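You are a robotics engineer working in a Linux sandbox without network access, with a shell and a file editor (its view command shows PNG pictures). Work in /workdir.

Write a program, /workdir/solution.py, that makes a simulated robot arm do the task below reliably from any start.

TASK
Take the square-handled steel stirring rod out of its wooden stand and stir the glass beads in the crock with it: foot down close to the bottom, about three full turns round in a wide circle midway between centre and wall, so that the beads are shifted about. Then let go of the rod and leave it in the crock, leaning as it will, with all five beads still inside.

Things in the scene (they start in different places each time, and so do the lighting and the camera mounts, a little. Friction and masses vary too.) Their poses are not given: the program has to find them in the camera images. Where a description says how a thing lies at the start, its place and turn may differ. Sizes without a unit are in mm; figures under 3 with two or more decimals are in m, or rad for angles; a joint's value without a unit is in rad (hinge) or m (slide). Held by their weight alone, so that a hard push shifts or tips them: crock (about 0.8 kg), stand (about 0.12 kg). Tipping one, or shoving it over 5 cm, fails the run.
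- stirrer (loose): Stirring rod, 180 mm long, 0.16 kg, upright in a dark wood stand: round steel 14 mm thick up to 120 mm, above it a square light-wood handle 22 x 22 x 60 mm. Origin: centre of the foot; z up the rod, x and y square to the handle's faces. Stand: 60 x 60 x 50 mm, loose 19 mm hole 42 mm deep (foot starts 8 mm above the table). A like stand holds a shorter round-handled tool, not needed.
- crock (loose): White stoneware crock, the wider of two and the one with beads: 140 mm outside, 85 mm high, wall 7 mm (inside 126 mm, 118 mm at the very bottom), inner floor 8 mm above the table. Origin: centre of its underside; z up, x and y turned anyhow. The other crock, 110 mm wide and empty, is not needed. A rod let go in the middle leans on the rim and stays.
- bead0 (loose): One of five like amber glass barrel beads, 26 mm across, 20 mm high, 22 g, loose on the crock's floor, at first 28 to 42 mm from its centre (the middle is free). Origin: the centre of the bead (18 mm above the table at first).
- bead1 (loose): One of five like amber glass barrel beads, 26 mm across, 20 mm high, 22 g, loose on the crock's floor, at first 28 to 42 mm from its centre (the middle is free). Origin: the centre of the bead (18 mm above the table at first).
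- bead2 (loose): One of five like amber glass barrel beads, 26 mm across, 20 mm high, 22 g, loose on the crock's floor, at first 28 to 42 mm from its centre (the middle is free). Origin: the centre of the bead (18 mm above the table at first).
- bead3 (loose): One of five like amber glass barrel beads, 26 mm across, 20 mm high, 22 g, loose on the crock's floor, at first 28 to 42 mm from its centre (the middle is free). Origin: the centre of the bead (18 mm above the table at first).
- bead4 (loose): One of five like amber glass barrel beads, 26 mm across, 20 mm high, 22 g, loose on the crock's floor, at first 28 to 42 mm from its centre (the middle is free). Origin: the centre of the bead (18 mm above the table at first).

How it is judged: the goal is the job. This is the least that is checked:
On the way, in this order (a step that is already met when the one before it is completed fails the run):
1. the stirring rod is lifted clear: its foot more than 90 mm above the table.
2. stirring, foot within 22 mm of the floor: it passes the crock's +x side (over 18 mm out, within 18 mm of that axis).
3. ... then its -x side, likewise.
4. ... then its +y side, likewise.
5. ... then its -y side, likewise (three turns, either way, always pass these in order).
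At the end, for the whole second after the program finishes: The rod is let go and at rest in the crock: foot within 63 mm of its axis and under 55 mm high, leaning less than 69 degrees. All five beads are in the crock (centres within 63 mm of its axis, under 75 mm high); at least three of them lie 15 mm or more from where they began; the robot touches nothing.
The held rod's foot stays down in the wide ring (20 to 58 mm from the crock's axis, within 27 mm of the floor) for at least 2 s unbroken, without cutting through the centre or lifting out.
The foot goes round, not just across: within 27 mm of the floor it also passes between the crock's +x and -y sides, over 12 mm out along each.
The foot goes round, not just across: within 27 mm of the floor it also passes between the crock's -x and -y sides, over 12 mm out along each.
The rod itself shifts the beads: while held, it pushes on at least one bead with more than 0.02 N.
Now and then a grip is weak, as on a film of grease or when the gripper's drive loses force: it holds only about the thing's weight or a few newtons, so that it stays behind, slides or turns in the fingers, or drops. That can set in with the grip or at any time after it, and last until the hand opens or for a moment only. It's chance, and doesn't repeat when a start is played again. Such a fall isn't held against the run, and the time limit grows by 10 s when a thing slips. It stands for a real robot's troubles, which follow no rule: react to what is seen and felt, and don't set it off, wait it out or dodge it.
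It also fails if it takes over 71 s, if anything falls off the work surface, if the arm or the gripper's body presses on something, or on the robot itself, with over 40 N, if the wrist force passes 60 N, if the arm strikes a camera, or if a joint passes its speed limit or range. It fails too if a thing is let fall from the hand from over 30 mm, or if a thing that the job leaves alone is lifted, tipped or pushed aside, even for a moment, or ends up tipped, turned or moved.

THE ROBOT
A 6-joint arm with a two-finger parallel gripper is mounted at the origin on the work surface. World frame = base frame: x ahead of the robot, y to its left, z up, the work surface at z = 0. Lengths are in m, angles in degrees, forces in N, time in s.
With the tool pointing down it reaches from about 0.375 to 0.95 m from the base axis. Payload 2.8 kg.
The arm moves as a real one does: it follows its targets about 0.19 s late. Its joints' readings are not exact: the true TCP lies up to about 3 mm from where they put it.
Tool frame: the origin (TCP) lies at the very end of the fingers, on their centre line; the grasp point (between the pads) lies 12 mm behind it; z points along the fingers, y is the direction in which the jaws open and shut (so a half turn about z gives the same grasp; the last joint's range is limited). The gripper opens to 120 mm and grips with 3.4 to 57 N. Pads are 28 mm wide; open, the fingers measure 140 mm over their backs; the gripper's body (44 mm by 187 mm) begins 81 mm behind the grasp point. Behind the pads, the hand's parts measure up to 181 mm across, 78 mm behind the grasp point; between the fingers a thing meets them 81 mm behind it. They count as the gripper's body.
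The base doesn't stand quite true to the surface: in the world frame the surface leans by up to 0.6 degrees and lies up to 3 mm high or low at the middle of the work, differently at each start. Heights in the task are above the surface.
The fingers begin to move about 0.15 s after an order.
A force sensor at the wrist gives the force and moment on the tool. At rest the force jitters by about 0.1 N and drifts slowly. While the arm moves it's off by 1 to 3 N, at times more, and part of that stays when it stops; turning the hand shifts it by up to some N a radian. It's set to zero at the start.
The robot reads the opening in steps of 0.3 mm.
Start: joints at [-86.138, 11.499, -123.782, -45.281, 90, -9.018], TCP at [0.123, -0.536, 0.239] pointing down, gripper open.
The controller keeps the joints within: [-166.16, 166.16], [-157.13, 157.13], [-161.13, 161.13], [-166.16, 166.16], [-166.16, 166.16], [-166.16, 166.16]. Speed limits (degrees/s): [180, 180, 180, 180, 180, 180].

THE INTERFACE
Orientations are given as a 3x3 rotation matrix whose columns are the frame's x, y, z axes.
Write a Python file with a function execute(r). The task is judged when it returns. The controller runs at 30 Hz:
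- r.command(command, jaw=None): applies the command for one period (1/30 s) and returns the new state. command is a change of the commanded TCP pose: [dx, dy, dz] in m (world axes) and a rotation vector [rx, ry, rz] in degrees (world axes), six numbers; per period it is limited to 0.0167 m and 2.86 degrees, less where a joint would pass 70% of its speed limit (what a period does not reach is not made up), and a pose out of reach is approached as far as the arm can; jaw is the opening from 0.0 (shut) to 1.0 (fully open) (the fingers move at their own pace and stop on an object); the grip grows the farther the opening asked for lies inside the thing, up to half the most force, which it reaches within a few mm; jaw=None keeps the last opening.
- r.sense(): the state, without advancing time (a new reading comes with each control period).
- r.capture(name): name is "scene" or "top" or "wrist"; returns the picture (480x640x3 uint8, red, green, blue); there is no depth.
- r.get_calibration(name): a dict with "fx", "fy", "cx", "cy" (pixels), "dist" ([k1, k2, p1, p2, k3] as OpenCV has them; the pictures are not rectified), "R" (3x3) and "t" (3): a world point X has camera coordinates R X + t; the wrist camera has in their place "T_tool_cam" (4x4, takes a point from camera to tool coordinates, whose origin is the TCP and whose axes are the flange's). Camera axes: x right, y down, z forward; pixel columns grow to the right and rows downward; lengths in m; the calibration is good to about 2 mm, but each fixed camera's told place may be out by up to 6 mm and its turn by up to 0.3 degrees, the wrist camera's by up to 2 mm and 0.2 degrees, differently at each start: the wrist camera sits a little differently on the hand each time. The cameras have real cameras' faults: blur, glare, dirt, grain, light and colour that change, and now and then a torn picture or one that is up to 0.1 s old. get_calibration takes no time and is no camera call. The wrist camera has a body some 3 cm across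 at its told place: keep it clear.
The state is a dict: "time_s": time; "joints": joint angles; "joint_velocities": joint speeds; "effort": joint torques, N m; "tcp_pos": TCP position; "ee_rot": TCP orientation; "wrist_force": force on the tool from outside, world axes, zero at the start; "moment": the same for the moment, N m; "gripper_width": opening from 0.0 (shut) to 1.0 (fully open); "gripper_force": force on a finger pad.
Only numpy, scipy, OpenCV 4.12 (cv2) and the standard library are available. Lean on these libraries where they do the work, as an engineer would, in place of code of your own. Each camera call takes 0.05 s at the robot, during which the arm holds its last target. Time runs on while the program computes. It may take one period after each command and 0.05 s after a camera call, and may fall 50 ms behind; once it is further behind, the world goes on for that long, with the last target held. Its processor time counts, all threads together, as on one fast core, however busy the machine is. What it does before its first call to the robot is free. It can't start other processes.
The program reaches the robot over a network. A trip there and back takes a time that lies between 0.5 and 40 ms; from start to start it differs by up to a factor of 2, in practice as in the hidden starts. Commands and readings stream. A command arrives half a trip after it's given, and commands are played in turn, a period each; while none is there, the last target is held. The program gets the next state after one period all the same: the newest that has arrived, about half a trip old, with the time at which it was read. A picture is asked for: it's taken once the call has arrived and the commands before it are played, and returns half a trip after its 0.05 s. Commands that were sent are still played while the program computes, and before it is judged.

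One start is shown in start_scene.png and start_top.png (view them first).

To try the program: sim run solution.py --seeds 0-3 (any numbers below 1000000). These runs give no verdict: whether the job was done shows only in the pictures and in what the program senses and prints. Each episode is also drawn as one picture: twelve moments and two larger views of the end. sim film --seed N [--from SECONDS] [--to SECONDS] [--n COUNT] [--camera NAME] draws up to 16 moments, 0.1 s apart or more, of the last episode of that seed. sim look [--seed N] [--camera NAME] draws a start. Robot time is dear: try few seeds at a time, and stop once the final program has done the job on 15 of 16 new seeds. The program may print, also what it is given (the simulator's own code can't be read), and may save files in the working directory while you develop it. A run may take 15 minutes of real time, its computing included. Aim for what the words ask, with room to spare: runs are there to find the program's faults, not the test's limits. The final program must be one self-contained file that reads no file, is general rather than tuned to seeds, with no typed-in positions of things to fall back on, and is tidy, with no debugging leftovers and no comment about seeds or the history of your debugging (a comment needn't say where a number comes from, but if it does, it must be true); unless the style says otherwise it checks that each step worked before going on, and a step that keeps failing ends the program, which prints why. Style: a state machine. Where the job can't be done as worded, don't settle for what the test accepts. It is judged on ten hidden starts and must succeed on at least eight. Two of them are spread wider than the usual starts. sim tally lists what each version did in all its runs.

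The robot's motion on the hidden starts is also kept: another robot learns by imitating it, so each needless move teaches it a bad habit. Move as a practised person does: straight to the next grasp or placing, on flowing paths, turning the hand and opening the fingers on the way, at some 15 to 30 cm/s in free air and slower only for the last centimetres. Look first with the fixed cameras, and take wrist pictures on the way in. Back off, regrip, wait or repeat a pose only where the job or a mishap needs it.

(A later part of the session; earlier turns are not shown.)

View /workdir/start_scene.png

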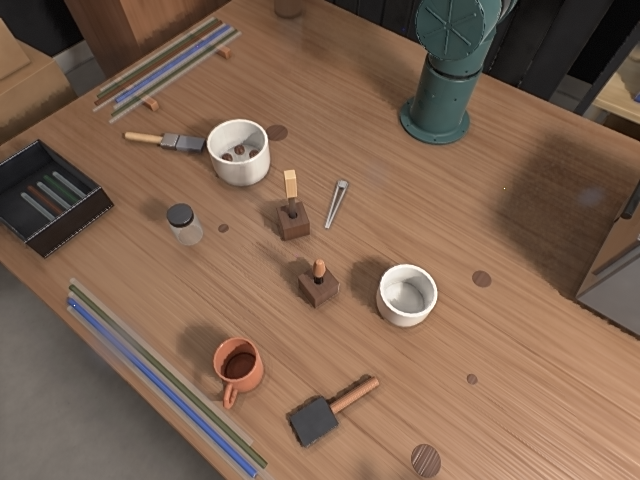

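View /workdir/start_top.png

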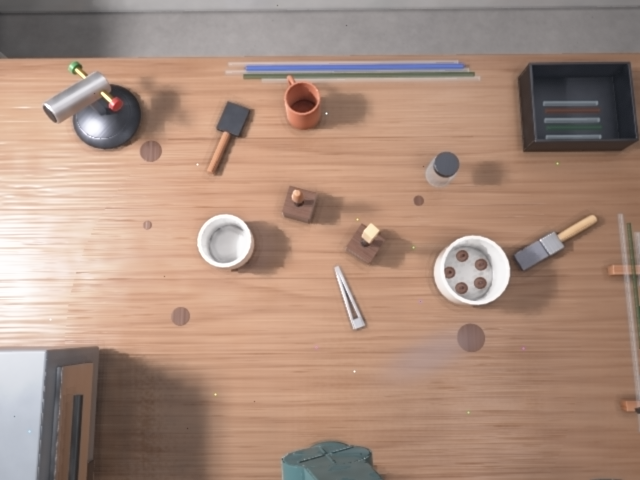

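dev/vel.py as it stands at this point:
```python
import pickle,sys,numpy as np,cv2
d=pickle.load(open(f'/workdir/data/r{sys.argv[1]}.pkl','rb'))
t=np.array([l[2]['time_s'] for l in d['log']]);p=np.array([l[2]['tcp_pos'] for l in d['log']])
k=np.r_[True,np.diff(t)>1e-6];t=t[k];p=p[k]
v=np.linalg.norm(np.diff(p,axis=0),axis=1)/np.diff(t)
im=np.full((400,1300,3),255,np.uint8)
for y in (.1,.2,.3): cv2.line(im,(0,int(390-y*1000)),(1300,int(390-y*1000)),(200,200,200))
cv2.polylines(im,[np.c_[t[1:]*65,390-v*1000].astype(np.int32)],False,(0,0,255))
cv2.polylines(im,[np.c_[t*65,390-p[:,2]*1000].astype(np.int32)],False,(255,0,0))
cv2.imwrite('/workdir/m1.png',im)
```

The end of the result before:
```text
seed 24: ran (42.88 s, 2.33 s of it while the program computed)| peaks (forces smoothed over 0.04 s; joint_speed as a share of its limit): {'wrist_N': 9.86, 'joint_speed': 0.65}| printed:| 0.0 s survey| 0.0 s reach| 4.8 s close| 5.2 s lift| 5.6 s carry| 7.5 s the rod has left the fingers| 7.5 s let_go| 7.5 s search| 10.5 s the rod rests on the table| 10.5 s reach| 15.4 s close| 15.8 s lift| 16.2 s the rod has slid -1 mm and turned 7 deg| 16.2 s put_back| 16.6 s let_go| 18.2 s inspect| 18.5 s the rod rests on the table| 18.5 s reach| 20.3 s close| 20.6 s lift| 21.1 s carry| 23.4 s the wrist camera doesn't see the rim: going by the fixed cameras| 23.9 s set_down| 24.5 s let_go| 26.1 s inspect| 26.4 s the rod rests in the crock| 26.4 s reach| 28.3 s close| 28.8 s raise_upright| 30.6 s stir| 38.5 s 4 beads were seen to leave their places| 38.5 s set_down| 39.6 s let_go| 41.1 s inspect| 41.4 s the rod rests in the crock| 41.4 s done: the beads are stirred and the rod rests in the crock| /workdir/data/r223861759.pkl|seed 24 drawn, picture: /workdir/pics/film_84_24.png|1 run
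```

```bash
cd /workdir && python3 -m pyflakes solution.py; md5sum solution.py; sim run solution.py --seeds 200-203 | grep -v '^ *printed' | tr -s ' ' | paste -sd'|' | sed 's/|seed/\nseed/g; s/peaks (forces[^)]*)//g'
```

```text
905ea70f50ce7e9ed95bbcf104892695  solution.py
seed 200: ran (19.86 s, 0.45 s of it while the program computed)| : {'wrist_N': 4.28, 'joint_speed': 0.44}| 0.0 s survey| 0.0 s reach| 4.2 s close| 4.6 s lift| 5.0 s carry| 7.7 s stir| 15.7 s 5 beads were seen to leave their places| 15.7 s set_down| 16.7 s let_go| 18.1 s inspect| 18.3 s the rod rests in the crock| 18.3 s done: the beads are stirred and the rod rests in the crock
seed 201: ran (20.42 s, 0.46 s of it while the program computed)| : {'wrist_N': 3.01, 'joint_speed': 0.45}| 0.0 s survey| 0.0 s reach| 4.5 s close| 5.0 s lift| 5.4 s carry| 8.2 s stir| 16.2 s 5 beads were seen to leave their places| 16.2 s set_down| 17.3 s let_go| 18.6 s inspect| 18.9 s the rod rests in the crock| 18.9 s done: the beads are stirred and the rod rests in the crock
seed 202: ran (19.94 s, 0.44 s of it while the program computed)| : {'wrist_N': 4.39, 'joint_speed': 0.45}| 0.0 s survey| 0.0 s reach| 4.3 s close| 4.8 s lift| 5.2 s carry| 7.8 s stir| 15.7 s 3 beads were seen to leave their places| 15.7 s set_down| 16.8 s let_go| 18.1 s inspect| 18.4 s the rod rests in the crock| 18.4 s done: the beads are stirred and the rod rests in the crock
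seed 203: ran (20.76 s, 0.42 s of it while the program computed)| : {'wrist_N': 2.71, 'joint_speed': 0.43}| 0.0 s survey| 0.0 s reach| 5.0 s close| 5.5 s lift| 5.9 s carry| 8.6 s stir| 16.5 s 3 beads were seen to leave their places| 16.5 s set_down| 17.6 s let_go| 18.9 s inspect| 19.2 s the rod rests in the crock| 19.2 s done: the beads are stirred and the rod rests in the crock
seed 200 drawn, picture: /workdir/pics/film_88_200.png
seed 201 drawn, picture: /workdir/pics/film_88_201.png
seed 202 drawn, picture: /workdir/pics/film_88_202.png
seed 203 drawn, picture: /workdir/pics/film_88_203.png|4 run
```

```bash
cd /workdir && cat > dev/ends.py <<'E'
import sys,glob,cv2,numpy as np,os
ims=[]
for s in sys.argv[1:]:
    f=max(glob.glob(f'/workdir/pics/film_*_{s}.png'),key=os.path.getmtime); im=cv2.imread(f)
    a=im[675:,:600].copy(); cv2.putText(a,s,(480,30),0,1,(0,255,0),2)
    ims.append(np.hstack([a,np.vstack([im[:225,:300],im[450:675,900:]])]))
cv2.imwrite('/workdir/m1.png',np.vstack([np.hstack(ims[i:i+2]) for i in range(0,len(ims),2)]))
E
python3 dev/ends.py 200 201 202 203
```

View /workdir/m1.png

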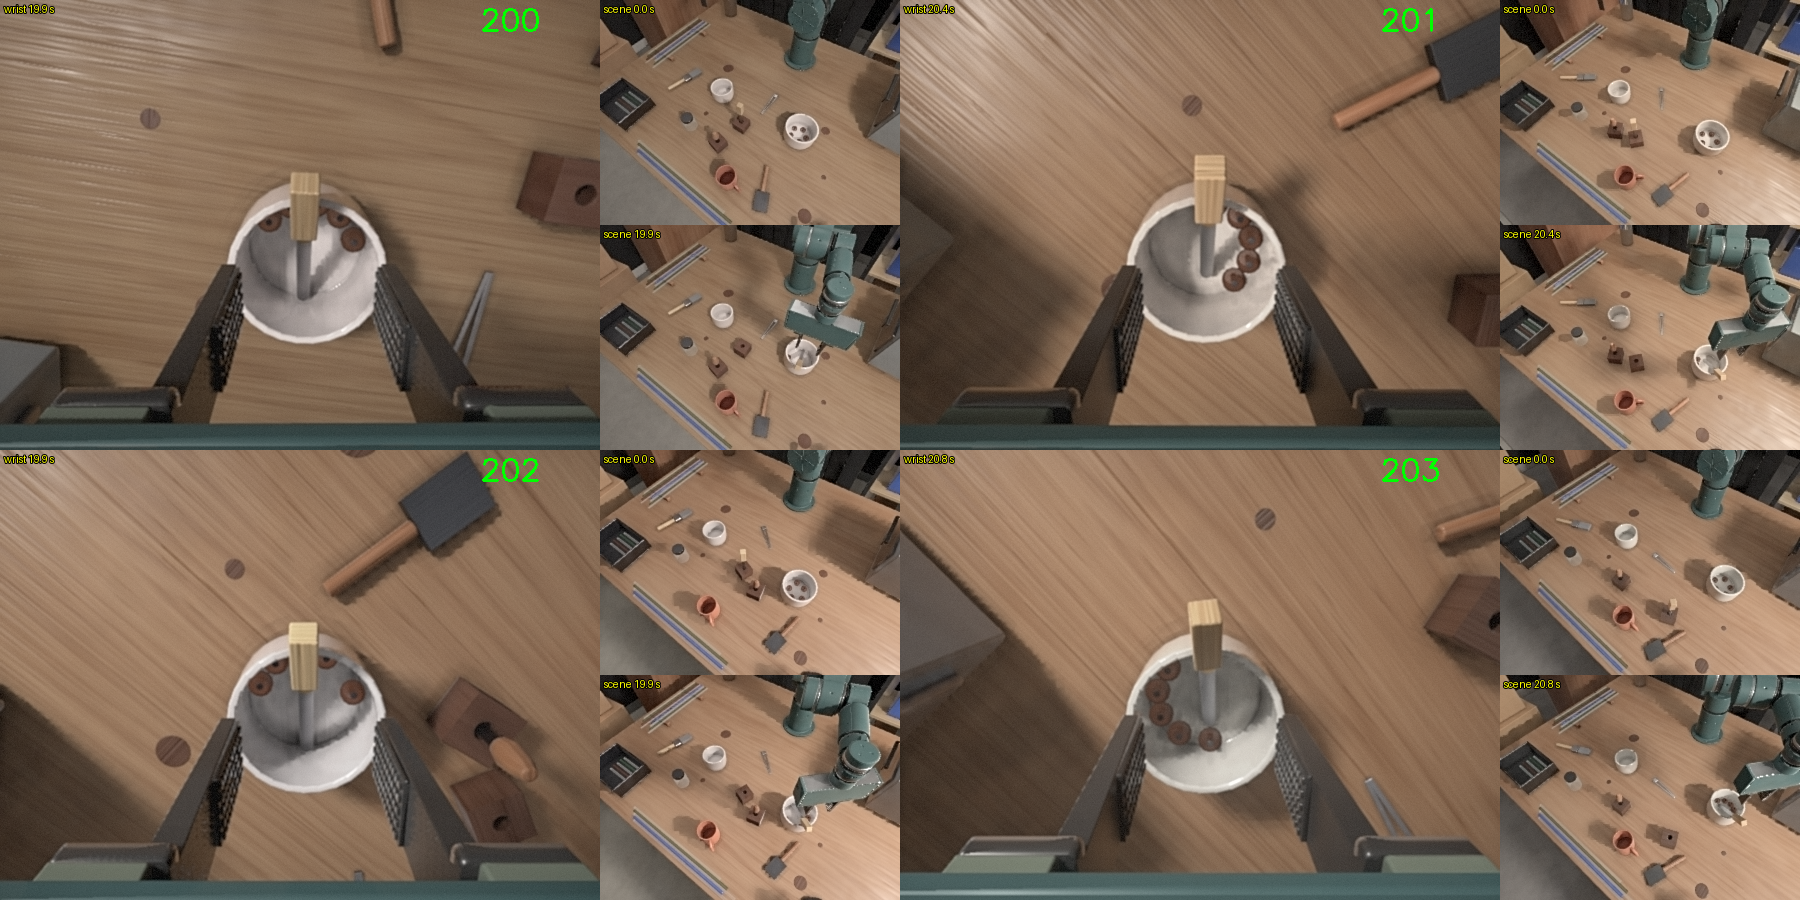

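```bash
cd /workdir && sim run solution.py --seeds 204-209 | grep -v '^ *printed' | tr -s ' ' | paste -sd'|' | sed 's/|seed/\nseed/g; s/peaks (forces[^)]*)//g' | grep -v drawn; python3 dev/ends.py 204 205 206 207 208 209
```

View /workdir/m1.png

```text
seed 204: ran (20.63 s, 0.37 s of it while the program computed)| : {'wrist_N': 3.08, 'joint_speed': 0.44}| 0.0 s survey| 0.0 s reach| 4.6 s close| 5.0 s lift| 5.4 s carry| 8.4 s stir| 16.4 s 3 beads were seen to leave their places| 16.4 s set_down| 17.4 s let_go| 18.8 s inspect| 19.1 s the rod rests in the crock| 19.1 s done: the beads are stirred and the rod rests in the crock
seed 205: ran (19.88 s, 0.41 s of it while the program computed)| : {'wrist_N': 7.09, 'joint_speed': 0.48}| 0.0 s survey| 0.0 s reach| 4.2 s close| 4.7 s lift| 5.1 s carry| 7.7 s stir| 15.7 s 5 beads were seen to leave their places| 15.7 s set_down| 16.7 s let_go| 18.1 s inspect| 18.3 s the rod rests in the crock| 18.3 s done: the beads are stirred and the rod rests in the crock
seed 206: ran (19.98 s, 0.45 s of it while the program computed)| : {'wrist_N': 3.4, 'joint_speed': 0.35}| 0.0 s survey| 0.0 s reach| 4.3 s close| 4.7 s lift| 5.2 s carry| 7.9 s stir| 15.8 s 4 beads were seen to leave their places| 15.8 s set_down| 16.9 s let_go| 18.2 s inspect| 18.4 s the rod rests in the crock| 18.4 s done: the beads are stirred and the rod rests in the crock
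seed 207: ran (20.96 s, 0.65 s of it while the program computed)| : {'wrist_N': 3.67, 'joint_speed': 0.47}| 0.0 s survey| 0.0 s reach| 4.3 s close| 4.8 s lift| 5.2 s carry| 8.6 s stir| 16.5 s 5 beads were seen to leave their places| 16.5 s set_down| 17.6 s let_go| 18.9 s inspect| 19.2 s the rod rests in the crock| 19.2 s done: the beads are stirred and the rod rests in the crock
seed 208: ran (19.96 s, 0.38 s of it while the program computed)| : {'wrist_N': 3.56, 'joint_speed': 0.44}| 0.0 s survey| 0.0 s reach| 4.3 s close| 4.8 s lift| 5.2 s carry| 7.8 s stir| 15.7 s 5 beads were seen to leave their places| 15.7 s set_down| 16.8 s let_go| 18.1 s inspect| 18.4 s the rod rests in the crock| 18.4 s done: the beads are stirred and the rod rests in the crock
seed 209: ran (21.27 s, 0.28 s of it while the program computed)| : {'wrist_N': 4.08, 'joint_speed': 0.34}| 0.0 s survey| 0.0 s reach| 4.3 s close| 4.7 s lift| 5.1 s carry| 8.1 s stir| 10.5 s the rod has slid 5 mm and turned 3 deg| 17.2 s 4 beads were seen to leave their places| 17.2 s set_down| 18.3 s let_go| 19.6 s inspect| 19.9 s the rod rests in the crock| 19.9 s done: the beads are stirred and the rod rests in the crock
```

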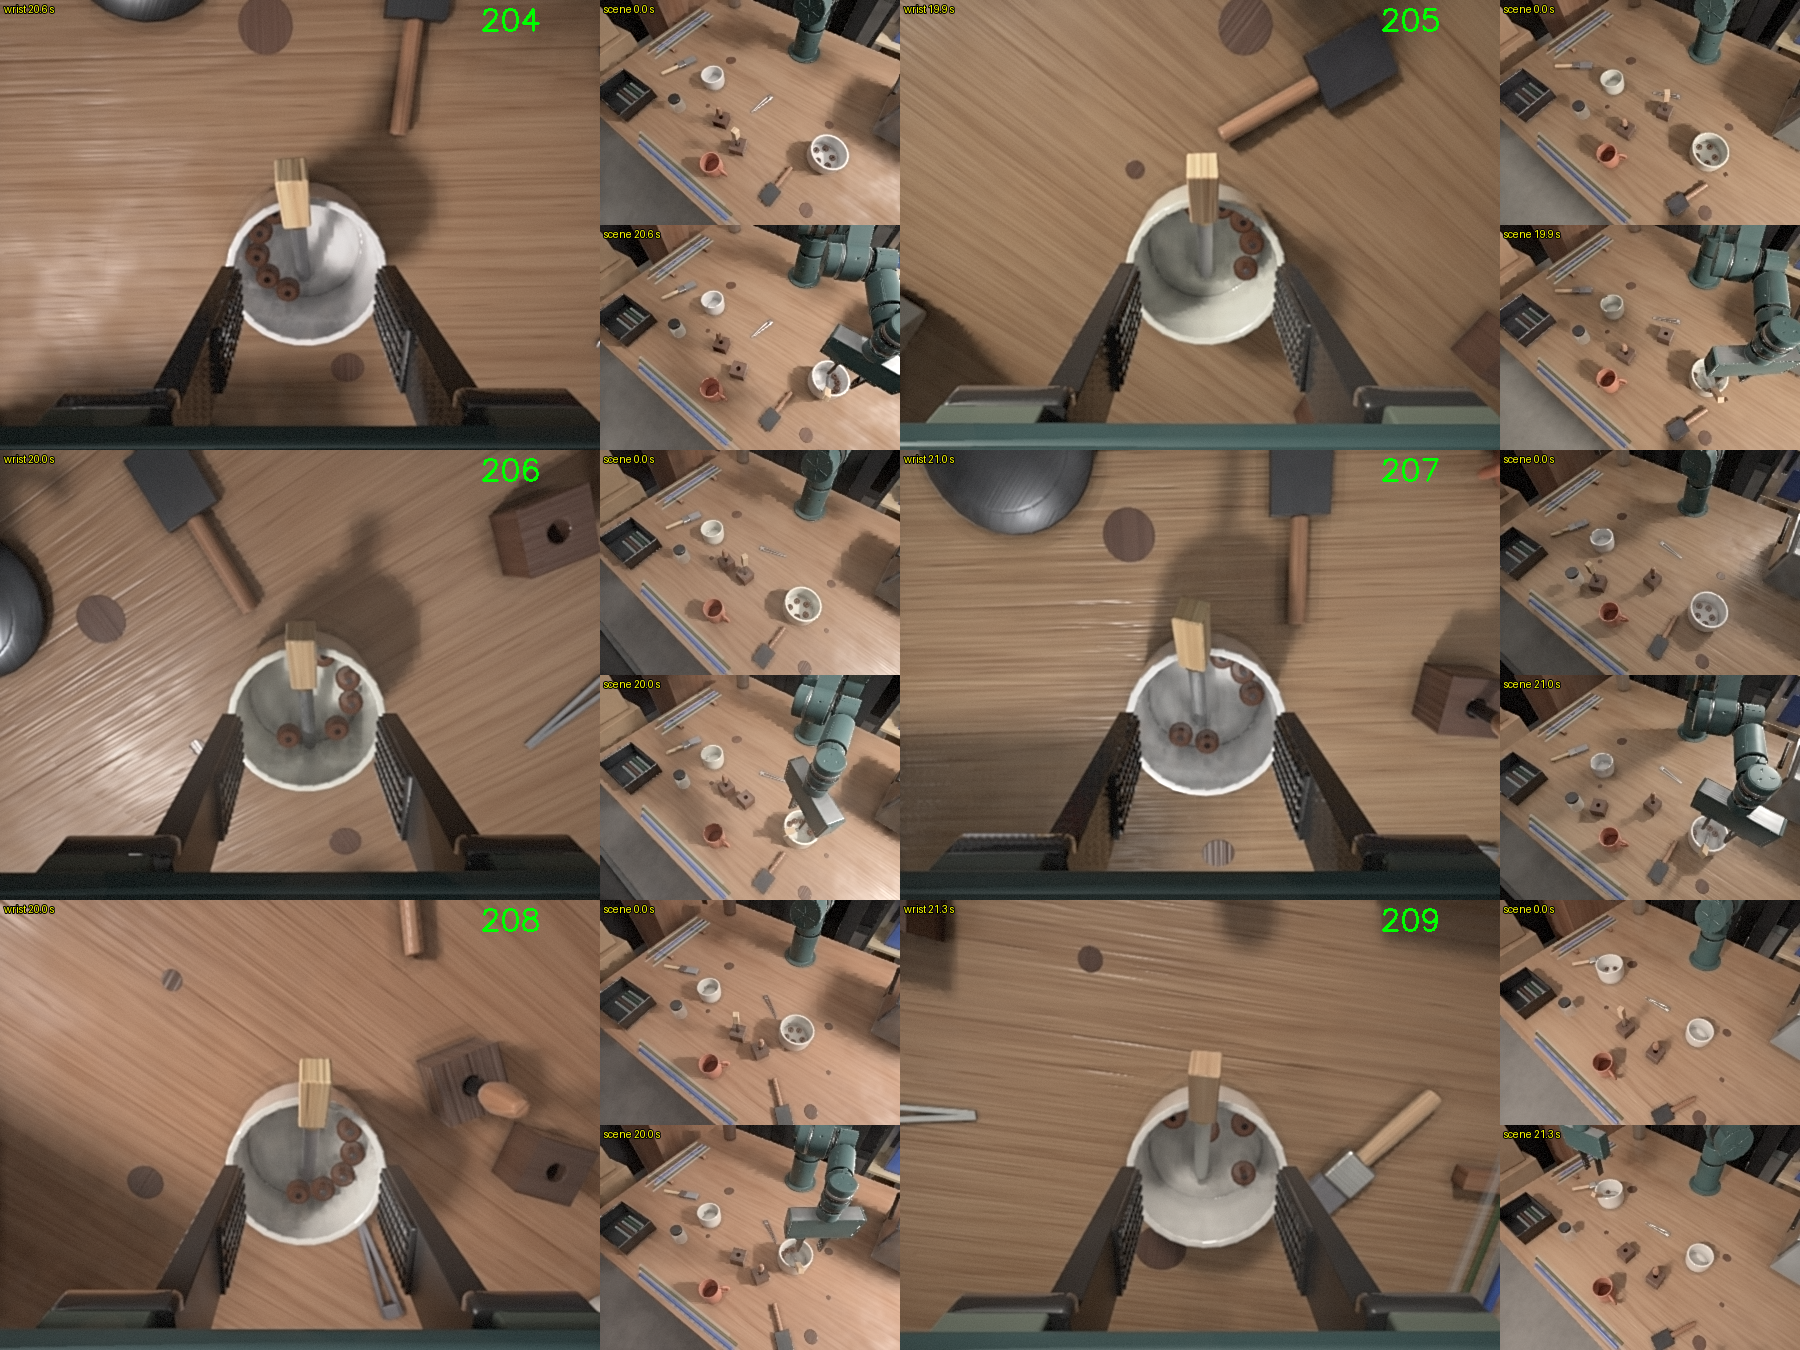

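```bash
cd /workdir && sim run solution.py --seeds 210-215 | grep -v '^ *printed' | tr -s ' ' | paste -sd'|' | sed 's/|seed/\nseed/g; s/peaks (forces[^)]*)//g' | grep -v drawn; python3 dev/ends.py 210 211 212 213 214 215; sim tally | tail -9
```

View /workdir/m1.png

```text
seed 210: ran (20.03 s, 0.48 s of it while the program computed)| : {'wrist_N': 3.25, 'joint_speed': 0.29}| 0.0 s survey| 0.0 s reach| 4.3 s close| 4.8 s lift| 5.2 s carry| 7.9 s stir| 15.8 s 4 beads were seen to leave their places| 15.8 s set_down| 16.9 s let_go| 18.2 s inspect| 18.5 s the rod rests in the crock| 18.5 s done: the beads are stirred and the rod rests in the crock
seed 211: ran (20.5 s, 0.43 s of it while the program computed)| : {'wrist_N': 3.31, 'joint_speed': 0.44}| 0.0 s survey| 0.0 s reach| 4.4 s close| 4.9 s lift| 5.3 s carry| 8.4 s stir| 16.3 s 5 beads were seen to leave their places| 16.3 s set_down| 17.4 s let_go| 18.7 s inspect| 18.9 s the rod rests in the crock| 18.9 s done: the beads are stirred and the rod rests in the crock
seed 212: ran (21.1 s, 0.47 s of it while the program computed)| : {'wrist_N': 4.4, 'joint_speed': 0.35}| 0.0 s survey| 0.0 s reach| 4.6 s close| 5.0 s lift| 5.4 s carry| 8.9 s stir| 16.9 s 4 beads were seen to leave their places| 16.9 s set_down| 17.9 s let_go| 19.3 s inspect| 19.5 s the rod rests in the crock| 19.5 s done: the beads are stirred and the rod rests in the crock
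seed 213: ran (20.47 s, 0.43 s of it while the program computed)| : {'wrist_N': 3.34, 'joint_speed': 0.28}| 0.0 s survey| 0.0 s reach| 4.6 s close| 5.0 s lift| 5.4 s carry| 8.3 s stir| 16.3 s 4 beads were seen to leave their places| 16.3 s set_down| 17.3 s let_go| 18.7 s inspect| 18.9 s the rod rests in the crock| 18.9 s done: the beads are stirred and the rod rests in the crock
seed 214: ran (19.64 s, 0.44 s of it while the program computed)| : {'wrist_N': 5.71, 'joint_speed': 0.47}| 0.0 s survey| 0.0 s reach| 4.3 s close| 4.7 s lift| 5.1 s carry| 7.5 s stir| 15.4 s 3 beads were seen to leave their places| 15.4 s set_down| 16.5 s let_go| 17.8 s inspect| 18.1 s the rod rests in the crock| 18.1 s done: the beads are stirred and the rod rests in the crock
seed 215: ran (20.27 s, 0.42 s of it while the program computed)| : {'wrist_N': 3.39, 'joint_speed': 0.46}| 0.0 s survey| 0.0 s reach| 4.4 s close| 4.8 s lift| 5.2 s carry| 8.1 s stir| 16.0 s 4 beads were seen to leave their places| 16.0 s set_down| 17.1 s let_go| 18.4 s inspect| 18.7 s the rod rests in the crock| 18.7 s done: the beads are stirred and the rod rests in the crock
version 15, dev/f_e.py: 2 runs, on seeds 17-18; peak wrist force 5 N, highest fall 118 mm, largest shift of a thing to be left alone 5 mm
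version 16, dev/f_g.py: 2 runs, on seeds 19-20; peak wrist force 6 N, highest fall 46 mm, largest shift of a thing to be left alone 13 mm
version 17, dev/t.py: 2 runs, on seeds 21-22; peak wrist force 3 N, highest fall 0 mm, largest shift of a thing to be left alone 4 mm
version 18, dev/f_a.py: 1 runs, on seeds 23; peak wrist force 3 N, highest fall 0 mm, largest shift of a thing to be left alone 5 mm
version 19, dev/f_b.py: 1 runs, on seeds 24; peak wrist force 4 N, highest fall 112 mm, largest shift of a thing to be left alone 5 mm
version 20, dev/f_c.py: 1 runs, on seeds 25; peak wrist force 4 N, highest fall 6 mm, largest shift of a thing to be left alone 4 mm
version 21, dev/f_b.py: 1 runs, on seeds 24; peak wrist force 6 N, highest fall 140 mm, largest shift of a thing to be left alone 5 mm
version 22, dev/f_t.py: 1 runs, on seeds 24; peak wrist force 10 N, highest fall 126 mm, largest shift of a thing to be left alone 5 mm
version 23, solution.py as it stands: 16 runs, on seeds 200-215; peak wrist force 7 N, highest fall 2 mm, largest shift of a thing to be left alone 6 mm
```

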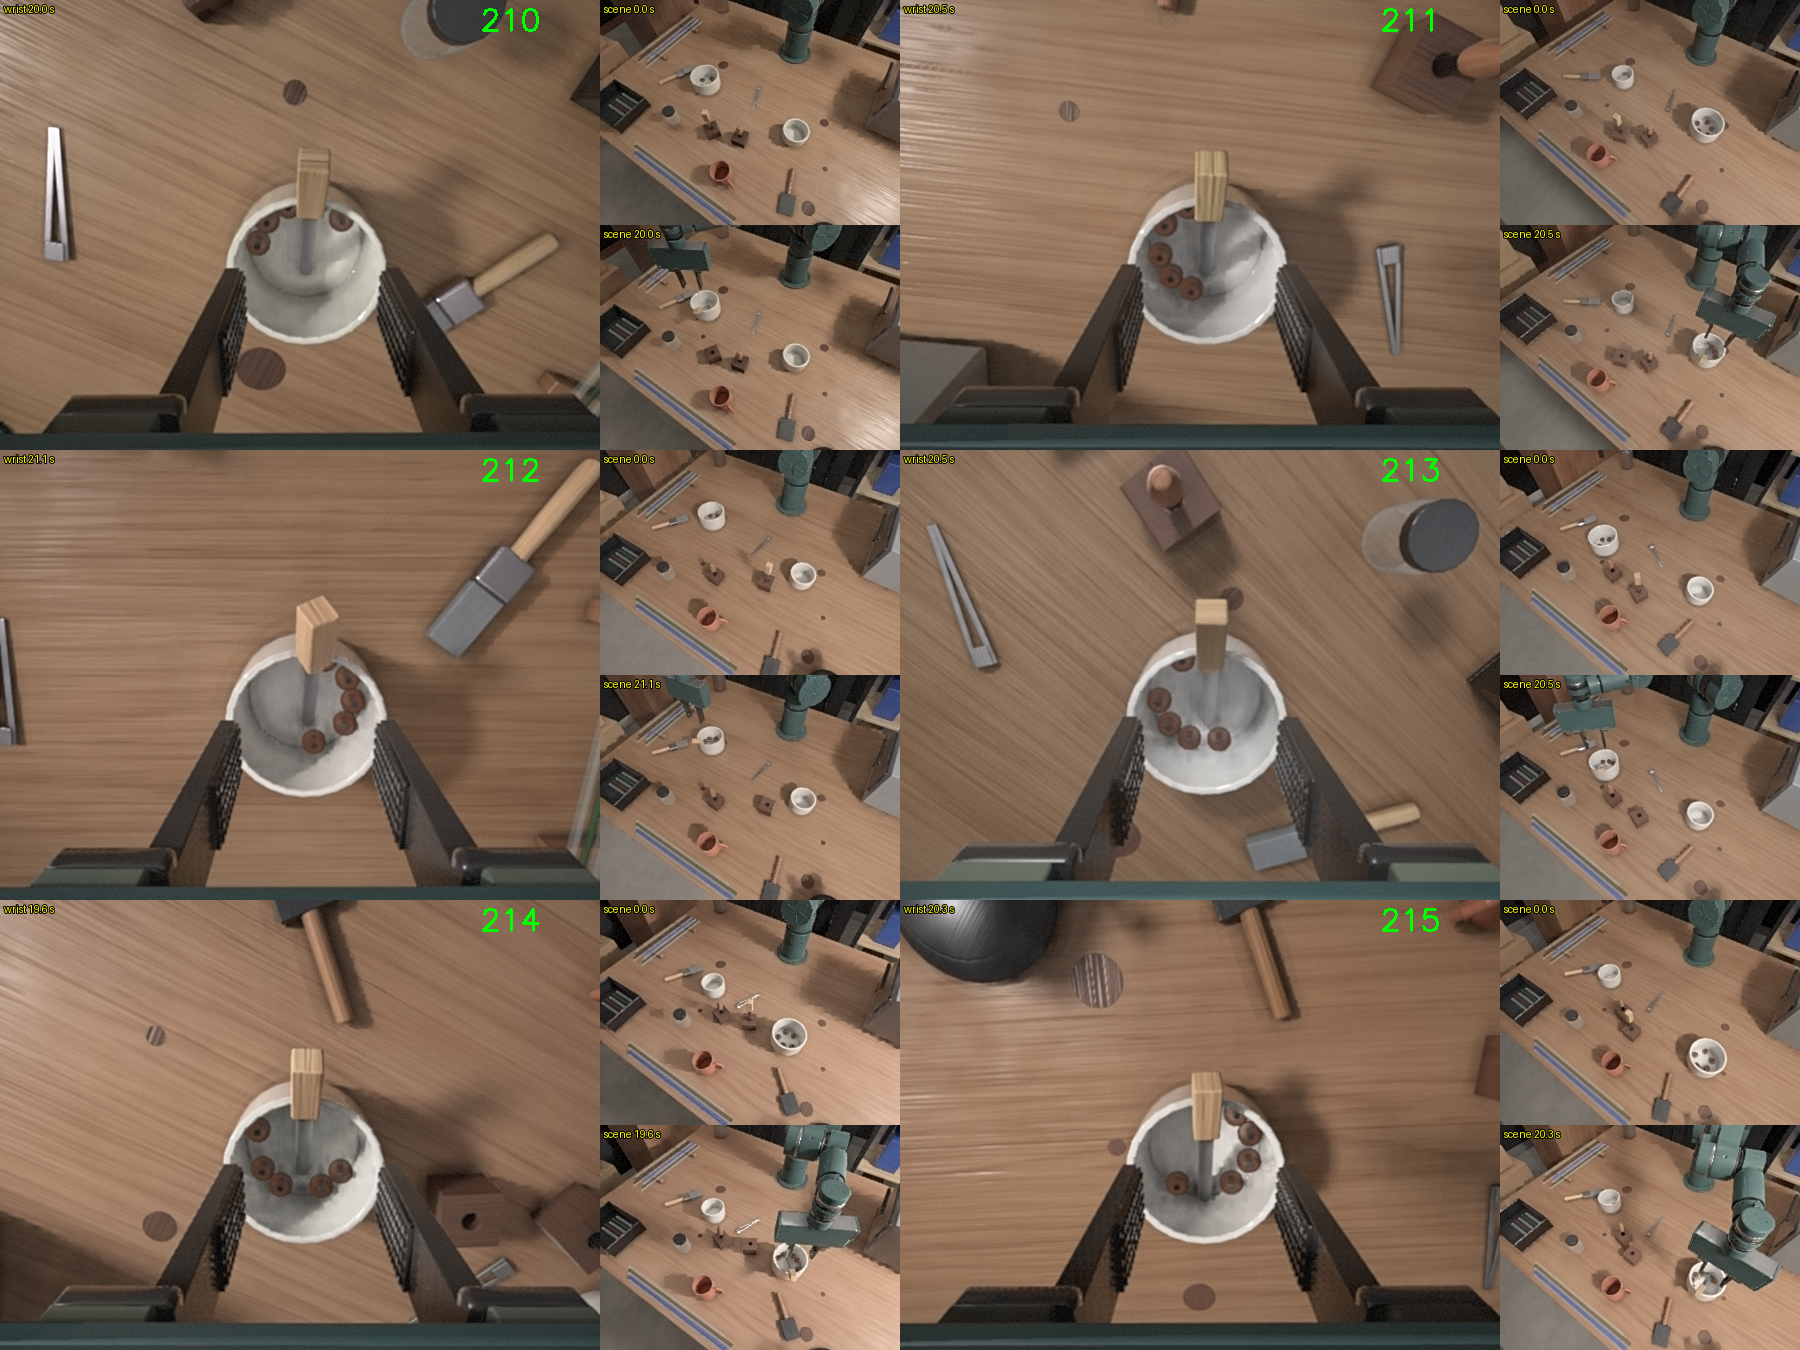

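```bash
cd /workdir && md5sum solution.py; grep -nE "seed|open\(|pickle|debug|TODO|^import|^from" solution.py; python3 -m pyflakes solution.py; awk 'length>120' solution.py | wc -l
```

```text
905ea70f50ce7e9ed95bbcf104892695  solution.py
6:from collections import namedtuple
7:from copy import copy
9:import cv2
10:import numpy as np
11:from scipy.ndimage import median_filter
12:from scipy.spatial.transform import Rotation as Rot
0
```

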